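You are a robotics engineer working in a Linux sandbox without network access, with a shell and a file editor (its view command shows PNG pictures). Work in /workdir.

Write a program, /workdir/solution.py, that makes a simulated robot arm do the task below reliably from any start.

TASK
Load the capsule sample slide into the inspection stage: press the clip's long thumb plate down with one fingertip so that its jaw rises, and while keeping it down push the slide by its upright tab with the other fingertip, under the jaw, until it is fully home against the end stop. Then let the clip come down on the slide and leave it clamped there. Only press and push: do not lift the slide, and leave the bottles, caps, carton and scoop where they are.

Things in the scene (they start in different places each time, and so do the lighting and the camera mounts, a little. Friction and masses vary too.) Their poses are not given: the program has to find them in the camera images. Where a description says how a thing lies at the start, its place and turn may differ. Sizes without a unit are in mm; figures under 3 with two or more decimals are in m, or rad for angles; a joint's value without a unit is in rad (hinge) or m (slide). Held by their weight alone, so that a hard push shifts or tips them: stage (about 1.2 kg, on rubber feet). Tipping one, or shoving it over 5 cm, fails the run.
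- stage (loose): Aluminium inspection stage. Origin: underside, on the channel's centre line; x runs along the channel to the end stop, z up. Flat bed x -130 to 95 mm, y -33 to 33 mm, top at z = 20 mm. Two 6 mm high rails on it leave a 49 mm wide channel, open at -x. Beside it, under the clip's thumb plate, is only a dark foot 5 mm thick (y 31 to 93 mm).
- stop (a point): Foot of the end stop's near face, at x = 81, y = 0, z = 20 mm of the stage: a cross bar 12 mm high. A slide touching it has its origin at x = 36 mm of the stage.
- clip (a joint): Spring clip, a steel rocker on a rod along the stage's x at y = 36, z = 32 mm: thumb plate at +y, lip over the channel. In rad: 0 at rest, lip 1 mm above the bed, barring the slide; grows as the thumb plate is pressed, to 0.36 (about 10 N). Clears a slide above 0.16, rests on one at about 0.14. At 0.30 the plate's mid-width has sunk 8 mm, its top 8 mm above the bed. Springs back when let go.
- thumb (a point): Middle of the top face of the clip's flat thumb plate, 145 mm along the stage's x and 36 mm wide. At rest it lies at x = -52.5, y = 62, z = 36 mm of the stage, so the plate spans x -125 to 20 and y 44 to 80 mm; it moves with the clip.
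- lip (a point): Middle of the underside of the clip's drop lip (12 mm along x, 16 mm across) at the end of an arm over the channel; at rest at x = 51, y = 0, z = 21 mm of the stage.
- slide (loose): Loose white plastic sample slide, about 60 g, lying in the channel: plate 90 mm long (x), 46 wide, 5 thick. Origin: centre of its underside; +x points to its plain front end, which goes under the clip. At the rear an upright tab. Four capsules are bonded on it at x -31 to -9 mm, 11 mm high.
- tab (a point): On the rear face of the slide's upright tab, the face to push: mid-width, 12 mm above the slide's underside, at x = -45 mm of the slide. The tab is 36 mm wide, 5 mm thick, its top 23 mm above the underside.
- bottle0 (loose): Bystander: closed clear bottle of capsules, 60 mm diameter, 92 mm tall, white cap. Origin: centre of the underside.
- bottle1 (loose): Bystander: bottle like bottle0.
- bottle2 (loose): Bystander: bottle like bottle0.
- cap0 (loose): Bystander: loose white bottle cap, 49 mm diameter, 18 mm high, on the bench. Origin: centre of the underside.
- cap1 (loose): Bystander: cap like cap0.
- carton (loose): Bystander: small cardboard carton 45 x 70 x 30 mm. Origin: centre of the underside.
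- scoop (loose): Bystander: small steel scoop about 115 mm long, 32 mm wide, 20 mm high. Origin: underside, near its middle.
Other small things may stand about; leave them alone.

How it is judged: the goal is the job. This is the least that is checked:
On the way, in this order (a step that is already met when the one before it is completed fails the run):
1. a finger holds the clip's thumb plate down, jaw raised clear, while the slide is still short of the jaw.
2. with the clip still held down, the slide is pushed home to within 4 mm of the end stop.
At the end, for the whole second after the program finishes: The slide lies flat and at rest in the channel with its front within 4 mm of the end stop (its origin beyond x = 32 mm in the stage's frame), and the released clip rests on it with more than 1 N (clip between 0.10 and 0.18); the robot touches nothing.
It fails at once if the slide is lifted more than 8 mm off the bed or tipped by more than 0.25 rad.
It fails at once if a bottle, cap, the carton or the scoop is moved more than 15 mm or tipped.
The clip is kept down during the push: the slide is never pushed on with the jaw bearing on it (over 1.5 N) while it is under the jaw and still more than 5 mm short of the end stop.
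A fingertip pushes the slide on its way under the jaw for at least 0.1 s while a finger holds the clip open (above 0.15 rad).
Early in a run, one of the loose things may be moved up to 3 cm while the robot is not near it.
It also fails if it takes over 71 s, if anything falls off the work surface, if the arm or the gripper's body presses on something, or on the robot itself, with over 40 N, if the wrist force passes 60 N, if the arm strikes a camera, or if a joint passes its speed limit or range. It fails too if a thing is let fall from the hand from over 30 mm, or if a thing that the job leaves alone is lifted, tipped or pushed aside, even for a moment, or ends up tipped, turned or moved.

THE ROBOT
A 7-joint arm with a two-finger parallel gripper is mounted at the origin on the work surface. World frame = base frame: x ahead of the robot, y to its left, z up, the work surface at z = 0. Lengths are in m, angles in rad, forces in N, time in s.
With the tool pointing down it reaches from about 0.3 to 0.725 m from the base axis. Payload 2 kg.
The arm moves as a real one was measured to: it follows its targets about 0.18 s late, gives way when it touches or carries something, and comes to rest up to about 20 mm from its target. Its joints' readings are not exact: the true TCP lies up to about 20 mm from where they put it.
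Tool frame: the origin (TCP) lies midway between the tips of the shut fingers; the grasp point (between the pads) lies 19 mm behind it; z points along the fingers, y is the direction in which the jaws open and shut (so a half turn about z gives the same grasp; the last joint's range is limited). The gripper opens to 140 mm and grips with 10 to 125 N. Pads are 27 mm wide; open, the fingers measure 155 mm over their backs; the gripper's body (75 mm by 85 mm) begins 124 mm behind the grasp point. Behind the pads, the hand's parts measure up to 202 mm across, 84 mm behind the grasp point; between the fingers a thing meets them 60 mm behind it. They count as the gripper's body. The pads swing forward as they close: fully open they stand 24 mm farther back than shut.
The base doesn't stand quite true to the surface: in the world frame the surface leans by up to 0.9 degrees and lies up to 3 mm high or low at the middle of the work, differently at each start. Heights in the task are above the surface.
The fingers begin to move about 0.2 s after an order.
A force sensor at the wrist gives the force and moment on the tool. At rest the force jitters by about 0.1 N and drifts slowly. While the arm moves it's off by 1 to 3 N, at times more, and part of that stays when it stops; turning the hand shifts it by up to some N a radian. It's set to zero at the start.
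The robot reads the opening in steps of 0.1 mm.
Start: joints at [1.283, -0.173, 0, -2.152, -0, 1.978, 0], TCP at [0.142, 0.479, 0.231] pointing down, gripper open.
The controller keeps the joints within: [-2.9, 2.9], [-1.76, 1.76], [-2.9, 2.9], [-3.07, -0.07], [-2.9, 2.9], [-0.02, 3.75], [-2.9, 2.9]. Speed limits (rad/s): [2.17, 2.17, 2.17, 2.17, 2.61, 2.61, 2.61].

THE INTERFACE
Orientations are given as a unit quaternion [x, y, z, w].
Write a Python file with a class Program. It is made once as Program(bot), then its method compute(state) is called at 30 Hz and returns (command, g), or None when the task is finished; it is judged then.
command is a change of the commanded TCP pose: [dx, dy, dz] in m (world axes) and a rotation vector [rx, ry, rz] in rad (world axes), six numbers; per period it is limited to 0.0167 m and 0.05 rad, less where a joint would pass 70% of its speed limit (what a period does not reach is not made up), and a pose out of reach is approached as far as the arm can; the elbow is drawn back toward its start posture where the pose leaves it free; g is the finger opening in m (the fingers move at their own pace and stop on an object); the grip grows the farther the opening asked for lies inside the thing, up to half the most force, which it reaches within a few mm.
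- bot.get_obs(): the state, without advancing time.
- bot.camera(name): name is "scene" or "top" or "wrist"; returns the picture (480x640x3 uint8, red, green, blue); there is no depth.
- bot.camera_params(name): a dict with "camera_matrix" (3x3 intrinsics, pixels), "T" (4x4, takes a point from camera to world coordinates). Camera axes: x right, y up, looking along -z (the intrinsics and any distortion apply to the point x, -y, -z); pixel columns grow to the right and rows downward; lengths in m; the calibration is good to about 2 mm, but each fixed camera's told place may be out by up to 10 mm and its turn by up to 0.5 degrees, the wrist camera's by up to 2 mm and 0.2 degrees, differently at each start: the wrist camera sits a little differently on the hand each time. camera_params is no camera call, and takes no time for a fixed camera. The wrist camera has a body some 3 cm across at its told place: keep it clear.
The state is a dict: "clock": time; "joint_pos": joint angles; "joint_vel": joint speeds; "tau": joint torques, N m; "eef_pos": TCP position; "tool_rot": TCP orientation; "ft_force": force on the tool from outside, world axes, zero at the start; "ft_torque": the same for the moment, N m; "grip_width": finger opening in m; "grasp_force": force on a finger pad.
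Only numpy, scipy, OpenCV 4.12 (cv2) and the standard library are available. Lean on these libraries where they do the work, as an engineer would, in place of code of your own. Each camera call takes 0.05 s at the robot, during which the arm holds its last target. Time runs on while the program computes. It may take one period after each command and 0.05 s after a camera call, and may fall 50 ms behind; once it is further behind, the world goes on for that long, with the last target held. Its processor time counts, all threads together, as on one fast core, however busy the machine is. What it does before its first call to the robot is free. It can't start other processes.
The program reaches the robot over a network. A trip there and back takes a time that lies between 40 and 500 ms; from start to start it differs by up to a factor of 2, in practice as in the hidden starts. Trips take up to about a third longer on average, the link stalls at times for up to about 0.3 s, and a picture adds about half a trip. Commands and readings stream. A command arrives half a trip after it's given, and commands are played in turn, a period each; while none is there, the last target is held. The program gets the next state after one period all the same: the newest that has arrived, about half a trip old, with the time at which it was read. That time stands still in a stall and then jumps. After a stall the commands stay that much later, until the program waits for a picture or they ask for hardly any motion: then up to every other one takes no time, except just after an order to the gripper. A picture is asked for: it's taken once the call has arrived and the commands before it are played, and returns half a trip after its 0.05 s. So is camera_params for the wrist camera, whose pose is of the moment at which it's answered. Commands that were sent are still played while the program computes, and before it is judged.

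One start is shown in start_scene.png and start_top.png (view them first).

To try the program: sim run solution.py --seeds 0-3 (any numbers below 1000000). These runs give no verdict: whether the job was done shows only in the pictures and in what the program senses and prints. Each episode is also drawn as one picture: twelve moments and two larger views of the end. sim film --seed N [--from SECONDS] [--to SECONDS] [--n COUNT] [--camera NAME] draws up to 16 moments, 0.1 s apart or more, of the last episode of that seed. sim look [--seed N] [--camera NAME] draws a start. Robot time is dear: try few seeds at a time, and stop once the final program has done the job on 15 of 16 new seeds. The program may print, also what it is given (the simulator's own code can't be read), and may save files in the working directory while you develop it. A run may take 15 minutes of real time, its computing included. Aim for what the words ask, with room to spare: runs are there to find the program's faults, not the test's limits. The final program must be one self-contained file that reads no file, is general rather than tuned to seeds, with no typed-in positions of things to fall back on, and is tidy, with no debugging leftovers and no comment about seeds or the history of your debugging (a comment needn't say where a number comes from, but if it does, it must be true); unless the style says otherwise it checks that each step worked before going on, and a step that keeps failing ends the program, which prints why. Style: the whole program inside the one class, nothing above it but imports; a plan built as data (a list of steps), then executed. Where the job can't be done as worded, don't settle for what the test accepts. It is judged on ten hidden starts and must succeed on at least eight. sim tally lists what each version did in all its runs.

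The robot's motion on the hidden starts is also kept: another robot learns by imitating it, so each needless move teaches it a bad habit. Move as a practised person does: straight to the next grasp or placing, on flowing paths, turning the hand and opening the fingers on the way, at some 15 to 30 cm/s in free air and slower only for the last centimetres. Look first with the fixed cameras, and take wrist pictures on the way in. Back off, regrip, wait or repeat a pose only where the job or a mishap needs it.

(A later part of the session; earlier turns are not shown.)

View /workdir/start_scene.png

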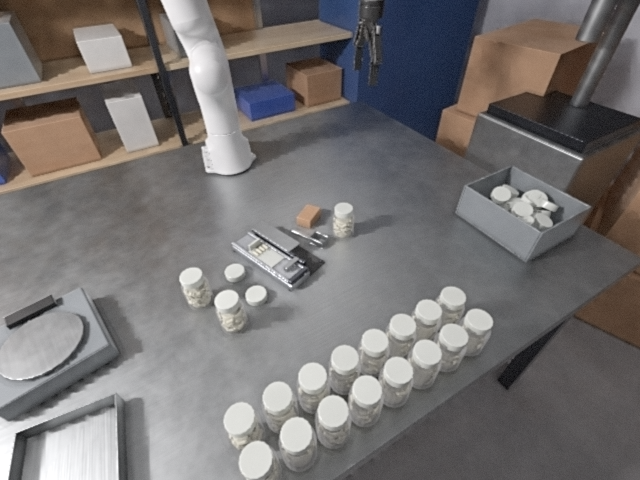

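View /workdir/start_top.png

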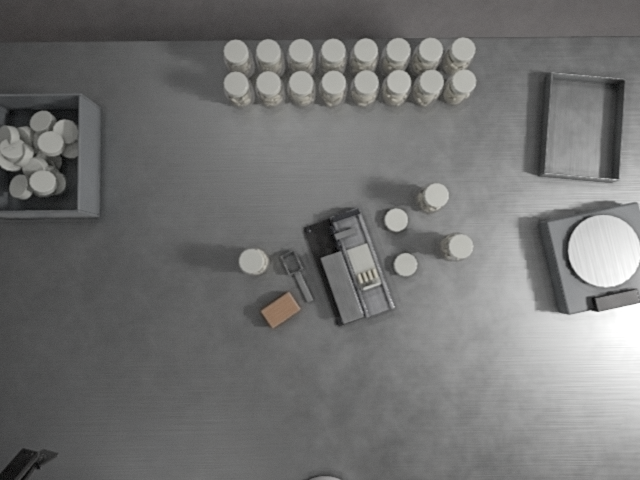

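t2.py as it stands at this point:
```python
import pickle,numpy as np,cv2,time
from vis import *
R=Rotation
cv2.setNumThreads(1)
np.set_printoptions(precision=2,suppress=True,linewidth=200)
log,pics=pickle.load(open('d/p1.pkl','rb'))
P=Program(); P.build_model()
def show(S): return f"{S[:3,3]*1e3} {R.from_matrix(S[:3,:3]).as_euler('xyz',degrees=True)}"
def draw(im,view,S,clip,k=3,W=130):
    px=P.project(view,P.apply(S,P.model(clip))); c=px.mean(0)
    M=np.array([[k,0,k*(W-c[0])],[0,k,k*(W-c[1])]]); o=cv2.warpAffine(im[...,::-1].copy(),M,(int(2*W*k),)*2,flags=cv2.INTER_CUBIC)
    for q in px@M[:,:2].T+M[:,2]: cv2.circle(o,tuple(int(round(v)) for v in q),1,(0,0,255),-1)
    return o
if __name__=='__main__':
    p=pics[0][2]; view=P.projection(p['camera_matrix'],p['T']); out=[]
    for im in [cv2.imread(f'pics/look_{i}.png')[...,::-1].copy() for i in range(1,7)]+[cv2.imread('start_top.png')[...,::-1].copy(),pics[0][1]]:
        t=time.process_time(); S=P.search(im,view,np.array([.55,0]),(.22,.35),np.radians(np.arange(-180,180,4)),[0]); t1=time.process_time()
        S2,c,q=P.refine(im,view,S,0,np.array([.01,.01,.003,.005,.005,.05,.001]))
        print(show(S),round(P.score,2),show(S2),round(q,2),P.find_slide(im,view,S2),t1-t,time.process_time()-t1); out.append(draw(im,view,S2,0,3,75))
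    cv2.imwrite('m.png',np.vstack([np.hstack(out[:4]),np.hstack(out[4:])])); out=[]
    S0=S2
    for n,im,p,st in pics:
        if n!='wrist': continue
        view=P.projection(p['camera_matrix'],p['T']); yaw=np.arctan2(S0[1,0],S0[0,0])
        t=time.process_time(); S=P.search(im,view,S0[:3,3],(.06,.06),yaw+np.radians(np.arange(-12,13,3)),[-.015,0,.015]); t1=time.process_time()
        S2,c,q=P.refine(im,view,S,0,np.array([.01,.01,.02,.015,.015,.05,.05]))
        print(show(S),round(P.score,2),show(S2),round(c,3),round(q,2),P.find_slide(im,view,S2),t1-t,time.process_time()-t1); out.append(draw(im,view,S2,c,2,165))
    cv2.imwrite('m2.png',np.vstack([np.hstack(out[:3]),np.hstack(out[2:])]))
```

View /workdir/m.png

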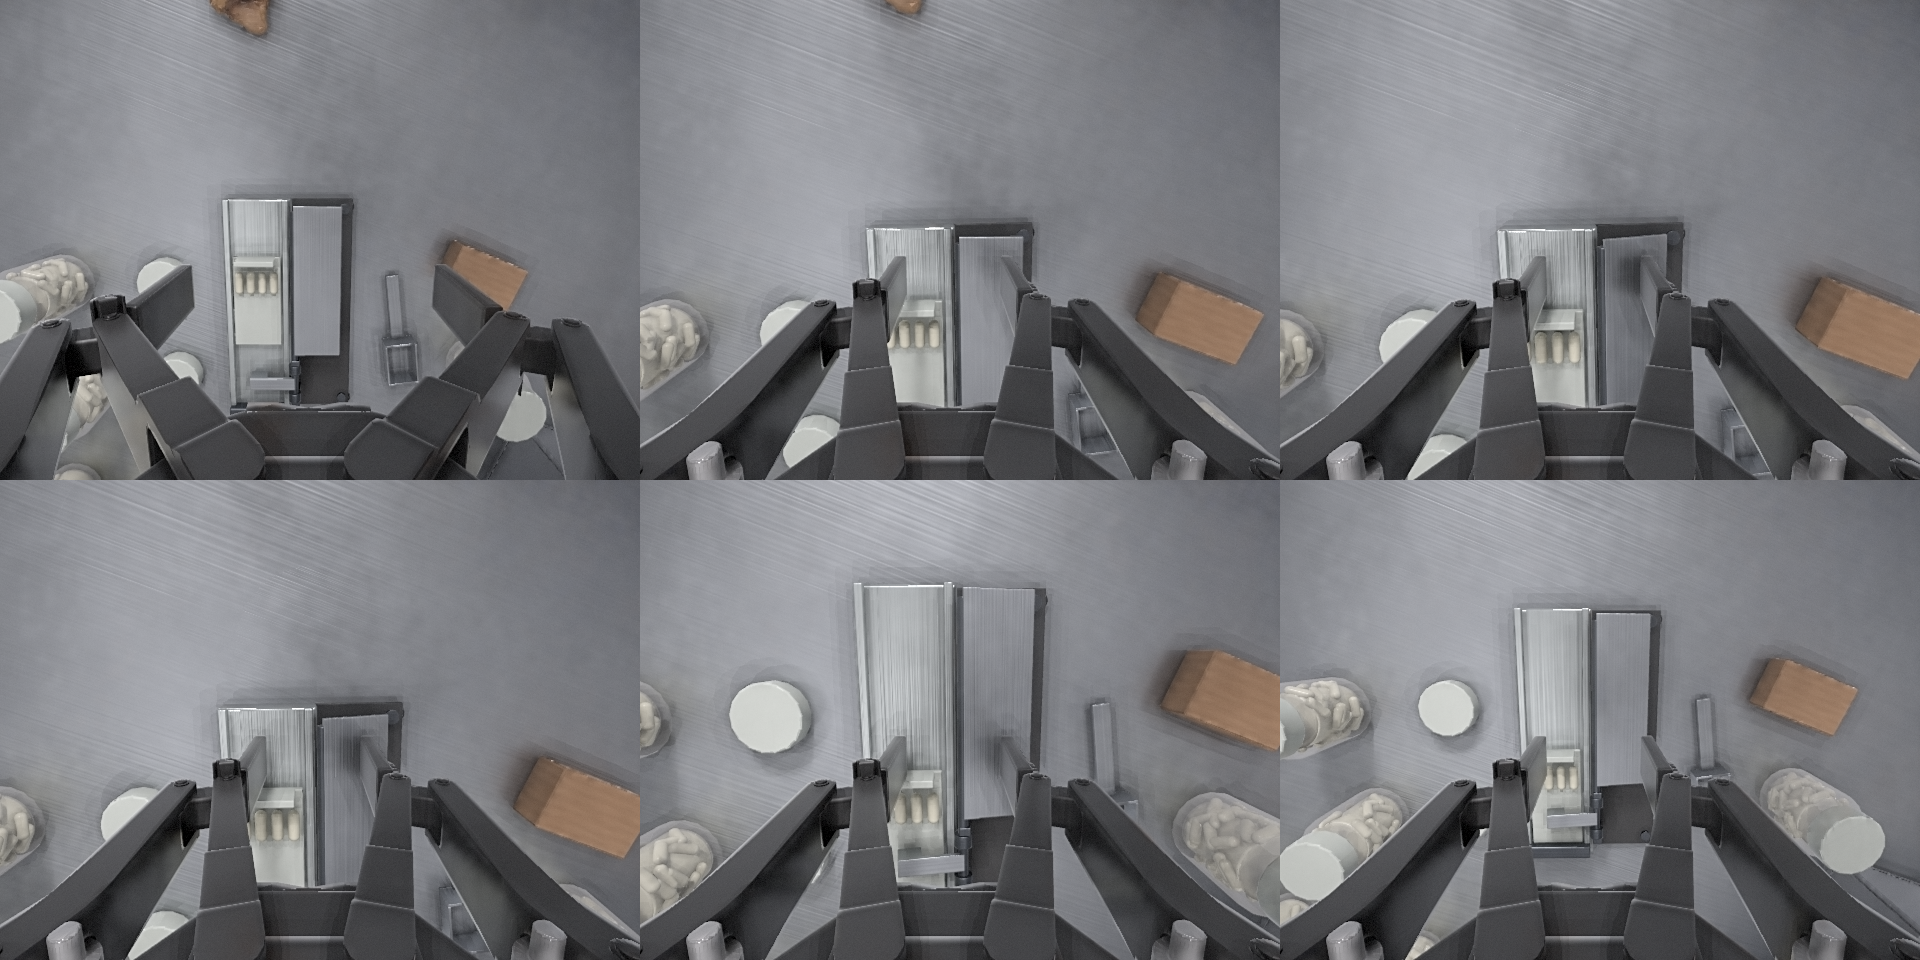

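```bash
cd /workdir; cat > solution.py <<'E'
import cv2
import numpy as np
from scipy.ndimage import map_coordinates, uniform_filter1d
from scipy.optimize import least_squares
from scipy.spatial.transform import Rotation


class Program:
    """Loads the slide into the inspection stage.

    The hand points down with its jaws across the stage, opened so that one fingertip stands on
    the clip's thumb plate and the other in the channel behind the slide's tab. Going down opens
    the clip; going along the channel then pushes the slide home while the first fingertip glides
    on the plate. Lengths are in m and in the stage's frame unless said otherwise.
    """

    # The stage's edges in mm: start, end, direction of the brighter side, part of the clip.
    EDGES = [
        ((-122, 80, 36), (17, 80, 36), (0, -1, 0), True),          # thumb plate, outer
        ((20, 42, 36), (20, 77, 36), (-1, 0, 0), True),            # thumb plate, front
        ((-125, 42, 36), (-125, 77, 36), (1, 0, 0), True),         # thumb plate, rear
        ((-112, 93, 5), (76, 93, 5), (0, 1, 0), False),            # foot, outer
        ((95, 46, 5), (95, 88, 5), (1, 0, 0), False),              # foot, front
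        ((-130, 42, 4), (-130, 88, 4), (-1, 0, 0), False),         # foot, rear
        ((-126, -24.5, 26), (76, -24.5, 26), (0, -1, 0), False),   # far rail, inner
        ((-126, -30.5, 26), (76, -30.5, 26), (0, 1, 0), False),    # far rail, outer
        ((-126, 30.5, 26), (20, 30.5, 26), (0, -1, 0), False),     # near rail, outer
        ((-130, -20, 20), (-130, 20, 20), (1, 0, 0), False),       # bed, rear
        ((93, -27, 32), (93, 27, 32), (1, 0, 0), False),           # end stop, back
    ]
    HINGE = np.array([0.0, 0.036, 0.032])
    PLATE_TOP = 0.036
    PLATE_REAR = -0.125
    CLAMPED = 0.14             # rad, the clip resting on the slide
    HOME = 0.036               # the slide's origin when it touches the end stop
    TAB = -0.045               # the tab's rear face and the capsules' middle, in the slide's frame
    CAPSULES = -0.020

    OPENING = 0.060            # puts one fingertip mid-channel and the other mid-plate
    LANE = 0.034               # the TCP's y while it presses and pushes
    LEVER = LANE + OPENING / 2 - HINGE[1]
    PAD_HALF_WIDTH = 0.0135
    TIP_SETBACK = 0.004        # of the fingertips behind the TCP at that opening

    PERIOD = 1 / 30
    LAG = 15                   # periods from giving a command to seeing its effect
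    TRIES = 3

    def __init__(self, bot):
        cv2.setNumThreads(1)
        self.bot = bot
        self.edge_points, self.edge_normals, self.on_clip = self.sample_edges()
        self.state = None
        self.targets = []          # commanded TCP positions so far, world frame
        self.target_turn = None    # commanded TCP orientation
        self.opening = 0.14
        self.mount = None          # wrist camera in the tool frame
        self.stage = None          # stage in the world frame, as the joint readings have it
        self.slide = None          # x of the slide's origin
        self.clip = None           # clip angle
        self.touch = None          # TCP height at which the fingertip meets the plate at rest
        self.free_force = None     # force reading without contact
        self.runner = self.execute(self.make_plan())

    def compute(self, state):
        self.state = state
        if not self.targets:
            self.targets.append(np.array(state["eef_pos"]))
            self.target_turn = Rotation.from_quat(state["tool_rot"])
        command = next(self.runner, None)
        return None if command is None else (command, self.opening)

    # ---- Plan ----

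    def make_plan(self):
        """Each step: name, action, its arguments, and the step to go on with if it fails."""
        return [
            ("survey", self.survey, {}, "survey"),
            ("approach", self.approach, dict(goal=(-0.065, self.LANE, 0.135), speed=0.28), "approach"),
            ("locate", self.look, dict(reach=0.08, min_fit=0.5), "locate"),
            ("press", self.press, dict(gap=0.014, angle=0.29, enough=0.21), "release"),
            ("push", self.push, dict(angle=0.29, enough=0.19, speed=0.05, creep=0.012), "release"),
            ("release", self.release, dict(back=0.028, height=0.11), "release"),
            ("inspect", self.look, dict(reach=0.04, min_fit=0.4), "inspect"),
            ("confirm", self.confirm, dict(tolerance=0.003), "press"),
        ]

    def execute(self, plan):
        """Actions yield commands, and return None on success or else what went wrong."""
        names = [step[0] for step in plan]
        failures = dict.fromkeys(names, 0)
        index = 0
        while index < len(plan):
            name, action, arguments, fallback = plan[index]
            fault = yield from action(**arguments)
            if fault is None:
                index += 1
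                continue
            failures[name] += 1
            print(f"{name} failed: {fault}")
            index = names.index(fallback)
            if failures[name] == self.TRIES:
                if fallback == "release":
                    yield from self.release(**plan[index][2])
                print(f"Giving up: {name} failed {self.TRIES} times.")
                return
        print(f"Loaded: slide at {self.slide * 1000:.1f} mm, clip at {self.clip:.2f} rad.")

    # ---- Steps ----

    def survey(self):
        """Find the stage, anywhere in the working area, with the top camera."""
        yield self.hold()
        self.mount = np.linalg.inv(self.tool_pose()) @ self.bot.camera_params("wrist")["T"]
        params = self.bot.camera_params("top")
        image, view = self.bot.camera("top"), self.projection(params["camera_matrix"], params["T"])
        guess = self.search(image, view, np.array([0.55, 0.0]), (0.25, 0.38), np.arange(-180, 180, 4), [0.0])
        stage, _, fit = self.refine(image, view, guess, [0.01, 0.01, 0.001, 0.002, 0.002, 0.05, 0.001])
        if fit < 0.65:
            return f"no stage in the top picture (fit {fit:.2f})"
        self.stage = stage

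    def approach(self, goal, speed):
        """Fly to above the stage, turning the hand in line with it on the way."""
        yield from self.glide([goal], speed, ramp=0.6)
        yield from self.settle()
        miss = np.linalg.norm(self.tcp() - goal)
        if miss > 0.04:
            return f"the hand is {miss * 1000:.0f} mm from its place above the stage"

    def look(self, reach, min_fit):
        """Measure stage, clip and slide with the wrist camera, which cancels the joints' errors."""
        yield self.hold()
        image = self.bot.camera("wrist")
        self.state = self.bot.get_obs()
        view = self.projection(self.wrist_intrinsics, self.tool_pose() @ self.mount)
        yaw = np.degrees(np.arctan2(self.stage[1, 0], self.stage[0, 0]))
        guess = self.search(image, view, self.stage[:2, 3], (reach, reach), yaw + np.arange(-15, 16, 3),
                            self.stage[2, 3] + reach * np.linspace(-0.3, 0.3, 5))
        stage, clip, fit = self.refine(image, view, guess, [0.01, 0.01, 0.02, 0.008, 0.008, 0.05, 0.1])
        if fit < min_fit:
            return f"no stage in the wrist picture (fit {fit:.2f})"
        slide = self.find_slide(image, view, stage)
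        if slide is None:
            return "no slide in the channel"
        self.stage, self.clip, self.slide = stage, clip, slide

    def press(self, gap, angle, enough):
        """Come down `gap` behind the tab, feel for the thumb plate and press it open."""
        behind_tab = self.slide + self.TAB - self.PAD_HALF_WIDTH
        spot = np.array([max(behind_tab - gap, self.PLATE_REAR - 0.005), self.LANE])
        if behind_tab - spot[0] < gap / 2:
            return "the tab lies too far back for a fingertip to reach the plate beside it"
        sunk = self.sink(self.CLAMPED) if self.slide > 0 and self.clip > self.CLAMPED / 2 else 0.0
        expected = self.PLATE_TOP - self.TIP_SETBACK - sunk
        start, lined_up = self.target(), expected + 0.025

        def path(height):
            share = np.clip((height - lined_up) / (start[2] - lined_up), 0, 1)
            return spot + (start[:2] - spot) * share ** 2 * (3 - 2 * share)

        self.opening = self.OPENING
        self.free_force = np.zeros(3)
        height, trim, free, touched = start[2], np.zeros(2), [self.force()], None
        for tick in range(240):
            tcp = self.tcp()
            error = path(tcp[2]) - tcp[:2]
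            if touched is None and tcp[2] < (start[2] + lined_up) / 2:
                trim += 1.2 * error * self.PERIOD
            speed = min(0.5 * (tick + 1) * self.PERIOD, 0.16, max(3.0 * (height - expected), 0.035))
            if height < expected - 0.022:
                speed = 0.012
            if touched is None and height < expected + 0.016 and abs(error).max() > 0.006:
                speed = 0.0
            height -= speed * self.PERIOD
            yield self.step_to([*(path(height) + trim), height], self.turn_toward(self.hand_turn(), 0.1))

            tcp, force = self.tcp(), self.force()
            load = force[2] - np.median(free[-12:], axis=0)[2]
            if load < 1.5:
                touched = None
                free.append(force)
            elif touched is None:
                touched = tcp[2]
            if load > 3.0 and tcp[2] < expected + 0.006:
                break
            if load > 6.0:
                return f"a finger met something {(tcp[2] - expected) * 1000:.0f} mm above the thumb plate"
            if tcp[2] < expected - 0.008:
                return "the finger missed the thumb plate"
        else:
            return "the hand did not get down to the thumb plate"
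        self.free_force = np.median(free[-12:], axis=0)
        self.touch = np.clip(touched, expected - 0.005, expected + 0.005) + sunk

        for _ in range(120):
            if self.touch - self.tcp()[2] > self.sink(enough):
                return None
            if self.force()[2] > 16:
                break
            yield self.step_to(self.target() + self.keep_pressed(angle) * self.PERIOD)
        return "the thumb plate did not go down"

    def push(self, angle, enough, speed, creep):
        """Push along the channel, the clip held open, until the end stop halts the slide."""
        home = self.HOME + self.TAB - self.PAD_HALF_WIDTH
        track = []                 # time, x, force against the push
        for tick in range(360):
            now, x, drag = self.state["clock"], self.tcp()[0], -self.force()[0]
            track.append((now, x, drag))
            times, xs, drags = np.array(track).T
            sliding = drags[(xs > max(x - 0.015, xs[0] + 0.002)) & (xs < x - 0.001)]
            rise = np.median(drags[-3:]) - np.median(sliding) if len(sliding) else 0.0
            halted = x - np.interp(now - 0.2, times, xs) < 0.0006
            if halted and rise > 1.2 and x > home - 0.007:
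                return None
            if rise > 6 or drag > 18:
                return f"the slide jammed {(home - x) * 1000:.0f} mm short of the end stop"
            if x > home + 0.008:
                return "no end stop felt"

            velocity = self.keep_pressed(angle)
            if self.touch - self.tcp()[2] > self.sink(enough):
                remaining = home - x - self.pending()[0]
                velocity[0] = min(0.25 * (tick + 1) * self.PERIOD, np.clip(3.0 * remaining, creep, speed))
            yield self.step_to(self.target() + velocity * self.PERIOD)
        return "the slide did not get home in time"

    def release(self, back, height):
        """Ease off the tab first, so as not to drag it up, then rise and let the clip come down."""
        x, _, z = self.tcp()
        level = min(self.target()[2] + 0.004, z)
        yield from self.glide([(x - back, self.target()[1], level), (x - back - 0.01, self.LANE, height)],
                              speed=0.13, ramp=0.35)
        yield from self.settle()
        if self.tcp()[2] < height - 0.04:
            return "the hand did not come clear"

    def confirm(self, tolerance):
        """Judge from the last look whether the slide is home with the clip down on it."""
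        yield self.hold()
        if self.slide < self.HOME - tolerance:
            return f"the slide is {(self.HOME - self.slide) * 1000:.0f} mm short of the end stop"
        if abs(self.clip - self.CLAMPED) > 0.09:
            return f"the clip stands at {self.clip:.2f} rad, not on the slide"

    # ---- Motion ----

    def tool_pose(self):
        return self.pose(self.state["eef_pos"], Rotation.from_quat(self.state["tool_rot"]))

    def tcp(self):
        return self.apply(np.linalg.inv(self.stage), self.state["eef_pos"])

    def target(self):
        return self.apply(np.linalg.inv(self.stage), self.targets[-1])

    def force(self):
        return self.state["ft_force"] @ self.stage[:3, :3] - self.free_force

    def pending(self):
        """Commanded motion whose effect cannot be seen yet."""
        return (self.targets[-1] - self.targets[-self.LAG:][0]) @ self.stage[:3, :3]

    def hand_turn(self):
        return Rotation.from_matrix(self.stage[:3, :3]) * Rotation.from_euler("x", np.pi)

    def turn_toward(self, goal, share):
        return Rotation.from_rotvec(share * (goal * self.target_turn.inv()).as_rotvec()) * self.target_turn

    def sink(self, angle):
        """How far the plate has gone down under the fingertip at a clip angle."""
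        return self.LEVER * np.tan(angle)

    def keep_pressed(self, angle):
        """Velocity that keeps the fingertip in its lane and the clip at the angle.

        Arm and spring are about equally soft, so the plate follows half of a commanded move.
        """
        _, y, z = self.tcp()
        pending = self.pending()
        too_deep = self.touch - self.sink(angle) - z - 0.5 * pending[2]
        too_deep += max(self.force()[2] - 11.0, 0.0) * 0.001
        return np.clip([0.0, 1.5 * (self.LANE - y - pending[1]), 4.0 * too_deep], -0.03, 0.03)

    def hold(self):
        self.targets.append(self.targets[-1])
        return np.zeros(6)

    def step_to(self, point, turn=None):
        turn = self.target_turn if turn is None else turn
        position = self.apply(self.stage, point)
        command = np.r_[position - self.targets[-1], (turn * self.target_turn.inv()).as_rotvec()]
        self.targets.append(position)
        self.target_turn = turn
        return command

    def glide(self, waypoints, speed, ramp):
        """Follow the waypoints, with start, corners and end smoothed over `ramp` seconds."""
        points = np.vstack([self.target(), waypoints])
        lengths = np.r_[0, np.cumsum(np.linalg.norm(np.diff(points, axis=0), axis=1))]
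        first = self.target_turn
        swing = (self.hand_turn() * first.inv()).as_rotvec()
        count = int(max(lengths[-1] / speed, np.linalg.norm(swing)) / self.PERIOD) + 2
        shares = np.linspace(0, 1, count)
        rows = np.column_stack([np.interp(shares * lengths[-1], lengths, axis) for axis in points.T] + [shares])
        half = int(ramp / self.PERIOD / 2)
        rows = uniform_filter1d(np.pad(rows, ((half, half), (0, 0)), "edge"), 2 * half + 1, axis=0, mode="nearest")
        for row in rows[1:]:
            yield self.step_to(row[:3], Rotation.from_rotvec(row[3] * swing) * first)

    def settle(self):
        """Let the arm catch up with its target until it is slow enough for a picture."""
        for _ in range(45):
            if abs(self.state["joint_vel"]).max() < 0.08 and np.linalg.norm(self.tcp() - self.target()) < 0.03:
                return
            yield self.hold()

    # ---- Vision ----

    @staticmethod
    def pose(position, rotation):
        matrix = np.eye(4)
        matrix[:3, :3], matrix[:3, 3] = rotation.as_matrix(), position
        return matrix

    @staticmethod
    def apply(matrix, points):
        return np.asarray(points) @ matrix[:3, :3].T + matrix[:3, 3]

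    @staticmethod
    def projection(intrinsics, camera_pose):
        return intrinsics @ np.diag([1.0, -1.0, -1.0]) @ np.linalg.inv(camera_pose)[:3]

    def project(self, view, points):
        pixels = self.apply(view, points)
        return pixels[..., :2] / pixels[..., 2:]

    @staticmethod
    def read(channel, pixels):
        return map_coordinates(channel, [pixels[..., 1], pixels[..., 0]], order=1, mode="nearest")

    @staticmethod
    def grey(image, blur):
        return cv2.GaussianBlur(cv2.cvtColor(image, cv2.COLOR_RGB2GRAY).astype(np.float32), (0, 0), blur)

    def sample_edges(self):
        rows = []
        for start, end, bright, on_clip in self.EDGES:
            spacing = 3 if bright[0] else 5
            count = int(np.linalg.norm(np.subtract(end, start)) / spacing) + 1
            rows += [(*point / 1000, *bright, on_clip) for point in np.linspace(start, end, count)]
        rows = np.array(rows)
        return rows[:, :3], rows[:, 3:6], rows[:, 6] > 0

    def model(self, clip):
        points = self.edge_points.copy()
        points[self.on_clip] = self.HINGE + Rotation.from_euler("x", -clip).apply(points[self.on_clip] - self.HINGE)
        return points

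    def search(self, image, view, centre, reach, yaws, heights):
        """Rough pose of the stage: match its edges in a plan view, at each yaw (degrees) and height."""
        cell, level, half = 0.003, 0.03, 56
        size = 2 * (np.ceil(np.array(reach) / cell).astype(int) + half) + 1
        corner = centre - (size // 2) * cell
        shade = np.log(self.grey(image, 1.0) + 15)
        matches = []
        for height in heights:
            warp = view @ [[cell, 0, corner[0]], [0, cell, corner[1]], [0, 0, height + level], [0, 0, 1]]
            plan = cv2.warpPerspective(shade, warp, tuple(size), flags=cv2.INTER_LINEAR | cv2.WARP_INVERSE_MAP,
                                       borderMode=cv2.BORDER_REPLICATE)
            field = np.dstack([cv2.Sobel(plan, cv2.CV_32F, 1, 0), cv2.Sobel(plan, cv2.CV_32F, 0, 1)]) / 8
            field = cv2.GaussianBlur(field / (np.linalg.norm(field, axis=2, keepdims=True) + 0.05), (0, 0), 0.7)
            for yaw in yaws:
                stage = self.pose([*centre, height], Rotation.from_euler("z", yaw, degrees=True))
                cells = self.project(np.linalg.solve(warp, view), self.apply(stage, self.edge_points))
                cells = np.clip(np.rint(cells - size // 2 + half).astype(int), 0, 2 * half)
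                template = np.zeros((2 * half + 1, 2 * half + 1, 2), np.float32)
                np.add.at(template, (cells[:, 1], cells[:, 0]), self.edge_normals @ stage[:2, :3].T)
                _, score, _, spot = cv2.minMaxLoc(cv2.matchTemplate(field, template, cv2.TM_CCORR))
                stage[:2, 3] = corner + (np.array(spot) + half) * cell
                matches.append((score, stage))
        return max(matches, key=lambda match: match[0])[1]

    def refine(self, image, view, guess, spread):
        """Fit the stage's pose and the clip's angle to the picture's edges.

        `spread` is how far shift, turn and clip angle are expected to lie from the guess.
        Also returns the share of the model's edge points that lie on an edge.
        """
        grey = self.grey(image, 0.7)

        def stage_at(x):
            return guess @ self.pose(x[:3], Rotation.from_rotvec(x[3:6]))

        def pixels_at(x, shift=0.0):
            return self.project(view, self.apply(stage_at(x), self.model(x[6]) + shift))

        x, rows = np.zeros(7), np.arange(len(self.edge_points))
        for radius in (6.0, 4.0, 3.0, 2.0, 2.0, 1.5, 1.5):
            pixels = pixels_at(x)
            along = pixels_at(x, 1e-3 * np.cross(self.edge_normals, [0, 0, 1])) - pixels
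            across = along[:, ::-1] * [1, -1] / np.linalg.norm(along, axis=1, keepdims=True)
            across *= np.sign(np.sum(across * (pixels_at(x, 1e-3 * self.edge_normals) - pixels), 1))[:, None]
            offsets = np.arange(-radius, radius + 0.01, 0.125)
            line = pixels[:, None] + offsets[:, None] * across[:, None]
            bright, dark = (self.read(grey, line + side * across[:, None]) for side in (0.7, -0.7))
            contrast = (bright - dark) / (bright.mean(axis=1, keepdims=True) + 15)
            peak = np.argmax(contrast * np.exp(-0.5 * (offsets / (1.5 * radius)) ** 2), axis=1)
            found, miss, strength = line[rows, peak], offsets[peak], contrast[rows, peak]
            weight = np.clip(strength / 0.15, 0, 1) / (1 + (miss / (0.5 * radius)) ** 2)
            x = least_squares(lambda x: np.r_[weight * np.sum((pixels_at(x) - found) * across, 1), x / spread],
                              x, x_scale=spread, max_nfev=3).x
        return stage_at(x), x[6], np.mean((abs(miss) < 0.8) & (strength > 0.05))

    def find_slide(self, image, view, stage):
        """The slide's x, from the 22 mm long band of yellow capsules in the channel; None if there is none."""
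        xs = np.arange(-0.125, 0.045, 0.0005)
        grid = np.stack(np.broadcast_arrays(xs[:, None], np.linspace(-0.02, 0.02, 21), 0.029), axis=-1)
        red, green, blue = cv2.split(image.astype(np.float32))
        yellow = ((red + green) / 2 - blue) / (green + 30)
        profile = self.read(yellow, self.project(view, self.apply(stage, grid))).mean(axis=1)
        match = uniform_filter1d(profile, 45, mode="nearest") - uniform_filter1d(profile, 73, mode="nearest")
        return xs[np.argmax(match)] - self.CAPSULES if match.max() > 0.005 else None
E
python3 - <<'E'
s=open('/workdir/solution.py').read()
s=s.replace('''        self.mount = np.linalg.inv(self.tool_pose()) @ self.bot.camera_params("wrist")["T"]
        params = self.bot.camera_params("top")
        image, view = self.bot.camera("top"), self.projection(params["camera_matrix"], params["T"])
''','''        wrist, top = self.bot.camera_params("wrist"), self.bot.camera_params("top")
        self.intrinsics, self.mount = wrist["camera_matrix"], np.linalg.inv(self.tool_pose()) @ wrist["T"]
        image, view = self.bot.camera("top"), self.projection(top["camera_matrix"], top["T"])
''').replace("self.wrist_intrinsics","self.intrinsics").replace('''        self.mount = None ''','''        self.intrinsics = None     # of the wrist camera
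        self.mount = None ''')
open('/workdir/solution.py','w').write(s)
E
cat > wrap.txt <<'E'


Base = Program
class Program(Base):
    def __init__(s, bot):
        s.log=[]; s.pics=[]; s.ph=''; s.S=None; super().__init__(bot)
    def make_plan(s):
        def w(n,f):
            def g(**k):
                s.ph=n; t=s.state['clock']
                r=yield from f(**k)
                if n=='locate': s.S=s.stage
                ex=''
                if n in('survey','locate','inspect') and s.stage is not None: ex=f"{np.round(s.stage[:3,3]*1e3,1)} {np.round(Rotation.from_matrix(s.stage[:3,:3]).as_euler('xyz',degrees=True),1)} fit {s.fit:.2f} slide {s.slide} clip {s.clip}"
                if n in('press','push'): ex=f"tcp {np.round(s.tcp()*1e3,1)} F {np.round(s.force(),1)} touch {s.touch}"
                if ex: print(n,round(t,1),round(s.state['clock'],1),ex)
                return r
            return g
        return [(n,w(n,f),a,b) for n,f,a,b in super().make_plan()]
    def refine(s,im,view,guess,spread):
        r=super().refine(im,view,guess,spread); s.fit=r[2]; s.pics.append(('top' if s.ph=='survey' else 'wrist',im,view,r,guess)); return r
    def compute(s,st):
        c=super().compute(st); s.log.append((st,s.targets[-1],s.target_turn.as_quat(),s.opening,s.ph))
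        if c is None:
            import pickle
            n='d/r_%d_%d.pkl'%tuple(s.pics[0][3][0][:2,3]*1e3); print(n)
            pickle.dump((s.log,s.pics,s.S,s.touch,s.free_force),open(n,'wb'))
        return c
E
cat > t3.py <<'E'
import pickle,numpy as np,cv2,time
from solution import *
R=Rotation
np.set_printoptions(precision=2,suppress=True,linewidth=200)
P=Program(None)
def show(S): return f"{S[:3,3]*1e3} {R.from_matrix(S[:3,:3]).as_euler('xyz',degrees=True)}"
for f,c,yaw in (('d/p1.pkl',[.613,-.11],-23),('d/p2.pkl',[.608,.186],21)):
  for n,im,p,st in pickle.load(open(f,'rb'))[1]:
    if n!='wrist': continue
    view=P.projection(p['camera_matrix'],p['T']); t=time.process_time()
    S=P.search(im,view,np.array(c),(.08,.08),yaw+np.arange(-15,16,3),np.linspace(-.024,.024,5))
    S,cl,q=P.refine(im,view,S,[0.01, 0.01, 0.02, 0.008, 0.008, 0.05, 0.1])
    print(show(S),round(cl,3),round(q,2),P.find_slide(im,view,S),time.process_time()-t)
E
python3 t3.py
```

```text
[ 618.81 -125.32   11.51] [ -0.07  -0.66 -23.  ] 0.021 0.91 -0.01449999999999992 0.15435599999999994
[ 617.92 -123.33    8.33] [ -0.15  -0.92 -22.77] -0.013 0.83 -0.013499999999999918 0.14275127999999992
[ 618.5  -122.95   10.24] [ -0.03  -0.59 -22.8 ] -0.007 0.8 -0.013999999999999919 0.14235845999999985
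[ 619.64 -121.71    5.39] [ -0.25   0.87 -22.08] 0.031 0.5 -0.013499999999999918 0.13947944000000012
[ 618.42 -122.83    9.27] [  0.12  -0.71 -22.71] 0.005 0.85 -0.013999999999999919 0.13798894000000006
[630.57 164.44   9.21] [-0.33 -0.02 19.99] 0.039 0.77 -0.03149999999999993 0.14709193999999992
[629.4  166.     8.67] [-0.1  -0.23 20.06] 0.049 0.33 -0.03149999999999993 0.1382666600000002
[628.67 166.52   6.58] [ 0.11 -0.27 20.29] 0.332 0.28 -0.03149999999999993 0.14017517999999995
[629.08 166.65   5.84] [ 0.19 -0.26 20.28] 0.243 0.26 -0.030499999999999933 0.1371507300000001
[629.03 165.59   1.51] [ 0.83  0.44 20.15] 0.015 0.44 0.03800000000000013 0.13702425000000007
[630.55 163.92   6.92] [-0.08 -0.14 19.99] 0.056 0.71 0.03500000000000013 0.13728625000000028
```

```bash
cd /workdir; cat > t4.py <<'E'
import pickle,numpy as np,cv2,time
from solution import *
P=Program(None)
def draw(im,view,S,clip,k=3,W=130):
    px=P.project(view,P.apply(S,P.model(clip))); c=px.mean(0)
    M=np.array([[k,0,k*(W*.7-c[0])],[0,k,k*(W-c[1])]]); o=cv2.warpAffine(im[...,::-1].copy(),M,(int(1.4*W*k),int(2*W*k)),flags=cv2.INTER_CUBIC)
    for q in px@M[:,:2].T+M[:,2]: cv2.circle(o,tuple(int(round(v)) for v in q),1,(0,0,255),-1)
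    return o
if __name__=='__main__':
  w=[p for p in pickle.load(open('d/p2.pkl','rb'))[1] if p[0]=='wrist']; out=[]
  for n,im,p,st in (w[0],w[-1]):
    view=P.projection(p['camera_matrix'],p['T'])
    S=P.search(im,view,np.array([.608,.186]),(.08,.08),21+np.arange(-15,16,3),np.linspace(-.024,.024,5))
    S,cl,q=P.refine(im,view,S,[0.01, 0.01, 0.02, 0.008, 0.008, 0.05, 0.1]); out.append(draw(im,view,S,cl,5,140))
  cv2.imwrite('m.png',np.hstack(out))
E
python3 t4.py
```

View /workdir/m.png

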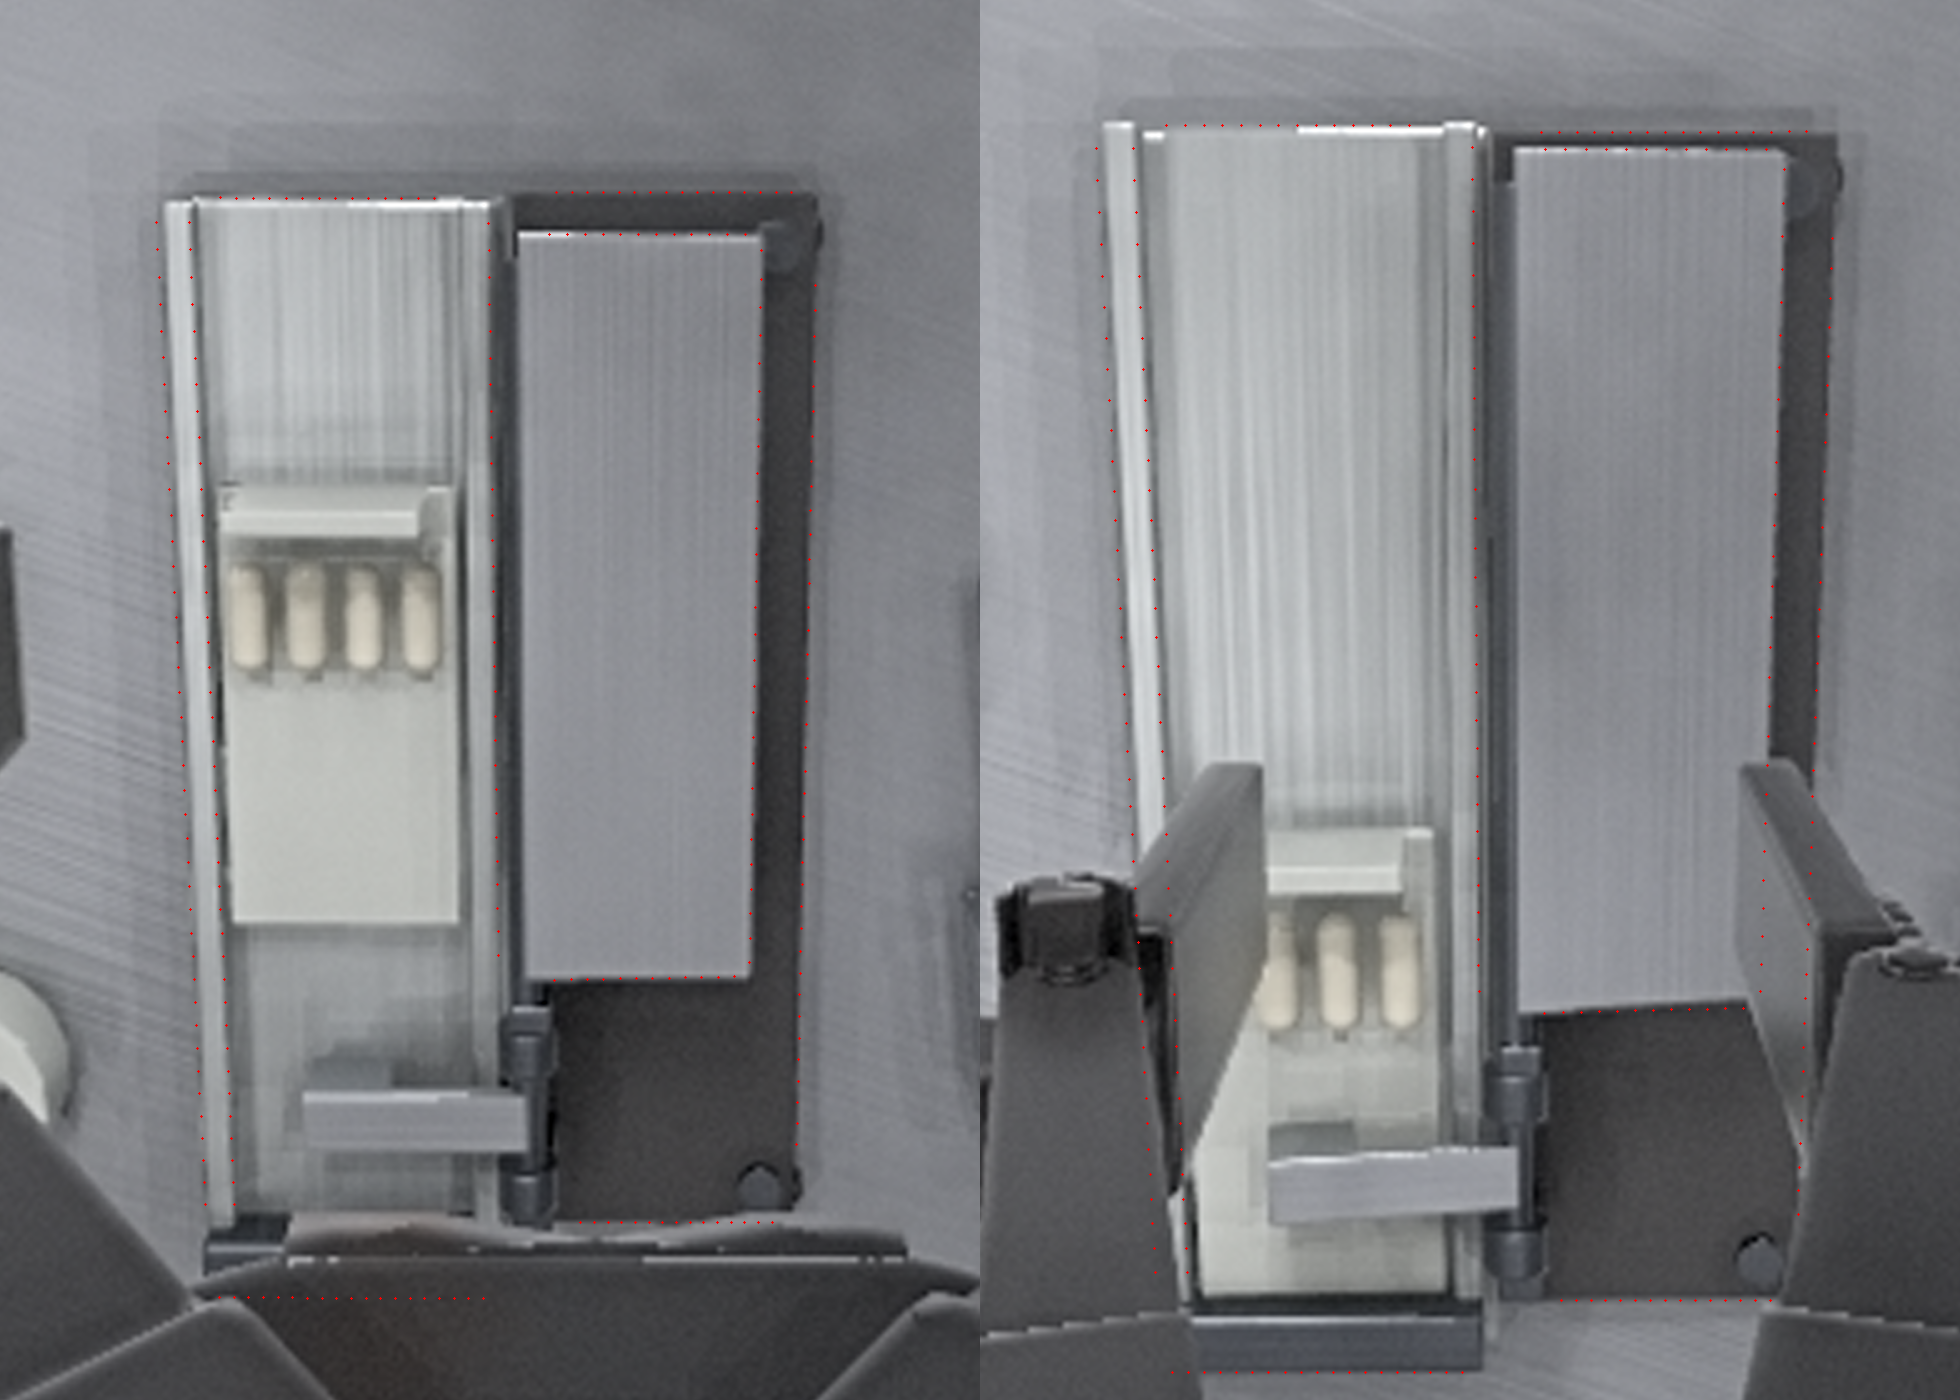

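```bash
cd /workdir; cat > t5.py <<'E'
import pickle,numpy as np,cv2,time,sys,glob
from solution import *
np.set_printoptions(precision=2,suppress=True,linewidth=200)
P=Program(None)
eid=np.concatenate([[i]*(int(np.linalg.norm(np.subtract(e[1],e[0]))/(3 if e[2][0] else 5))+1) for i,e in enumerate(P.EDGES)])
D=[]
for f,c,yaw,sel in (('d/p1.pkl',[.613,-.11],-23,{0:0,1:0,2:0,4:0}),('d/p2.pkl',[.608,.186],21,{0:0,5:.14})):
  w=[p for p in pickle.load(open(f,'rb'))[1] if p[0]=='wrist']
  for i,cl in sel.items():
    n,im,p,st=w[i]; view=P.projection(p['camera_matrix'],p['T'])
    D.append((im,view,P.search(im,view,np.array(c),(.08,.08),yaw+np.arange(-15,16,3),np.linspace(-.024,.024,5)),cl))
for f in glob.glob('d/r_*.pkl'):
  w=pickle.load(open(f,'rb'))[1]
  if len(w)==3: D+=[(w[1][1],w[1][2],w[1][4],0),(w[2][1],w[2][2],w[2][4],.14)]
base=P.edge_points.copy()
for im,view,G,cl in D:
    P.edge_points=base.copy(); _,c2,_=P.refine(im,view,G,[0.01, 0.01, 0.02, 0.008, 0.008, 0.05, 0.1])
    P.edge_points=P.model(cl)
    S,_,q=P.refine(im,view,G,[0.01, 0.01, 0.02, 0.008, 0.008, 0.05, 1e-4])
    g=P.grey(im,.7); o=np.arange(-2.5,2.5,.05)*1e-3
    L=P.edge_points[:,None]+o[:,None]*P.edge_normals[:,None]
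    rd=lambda d:P.read(g,P.project(view,P.apply(S,L+d*P.edge_normals[:,None])))
    c=rd(6e-4)-rd(-6e-4); m=o[c.argmax(1)]*1e3
    print(cl,round(c2,3),np.array([np.median(m[eid==i]) for i in range(len(P.EDGES))]),round(q,2),S[:3,3]*1e3)
E
python3 t5.py
```

```text
0 0.021 [-0.15  0.32 -0.53  0.05 -0.   -0.28 -0.05  0.05  0.17  0.65  2.45] 0.91 [ 618.78 -125.31   11.43]
0 -0.013 [-0.1  -0.05  2.25 -0.03  0.05 -0.05  0.2   0.15  0.07 -1.68 -0.05] 0.83 [ 617.93 -123.33    8.33]
0 -0.007 [-0.15 -0.13 -0.48 -0.05  1.1  -0.15  0.2   0.3   0.12  0.8  -0.45] 0.8 [ 618.58 -122.97   10.43]
0 0.005 [-0.15  0.1   0.12 -0.15  0.35  0.35  0.2   0.3   0.12  0.45 -0.8 ] 0.85 [ 618.41 -122.84    9.25]
0 0.039 [-0.3   0.6  -0.25 -0.05 -0.05 -0.    0.25  1.35  0.22  0.5  -0.15] 0.79 [630.59 164.44   8.95]
0.14 0.056 [-0.53  0.32 -0.45 -0.03 -0.65 -0.18  0.15  1.4   0.37  0.27 -0.05] 0.73 [630.52 163.93   7.17]
```

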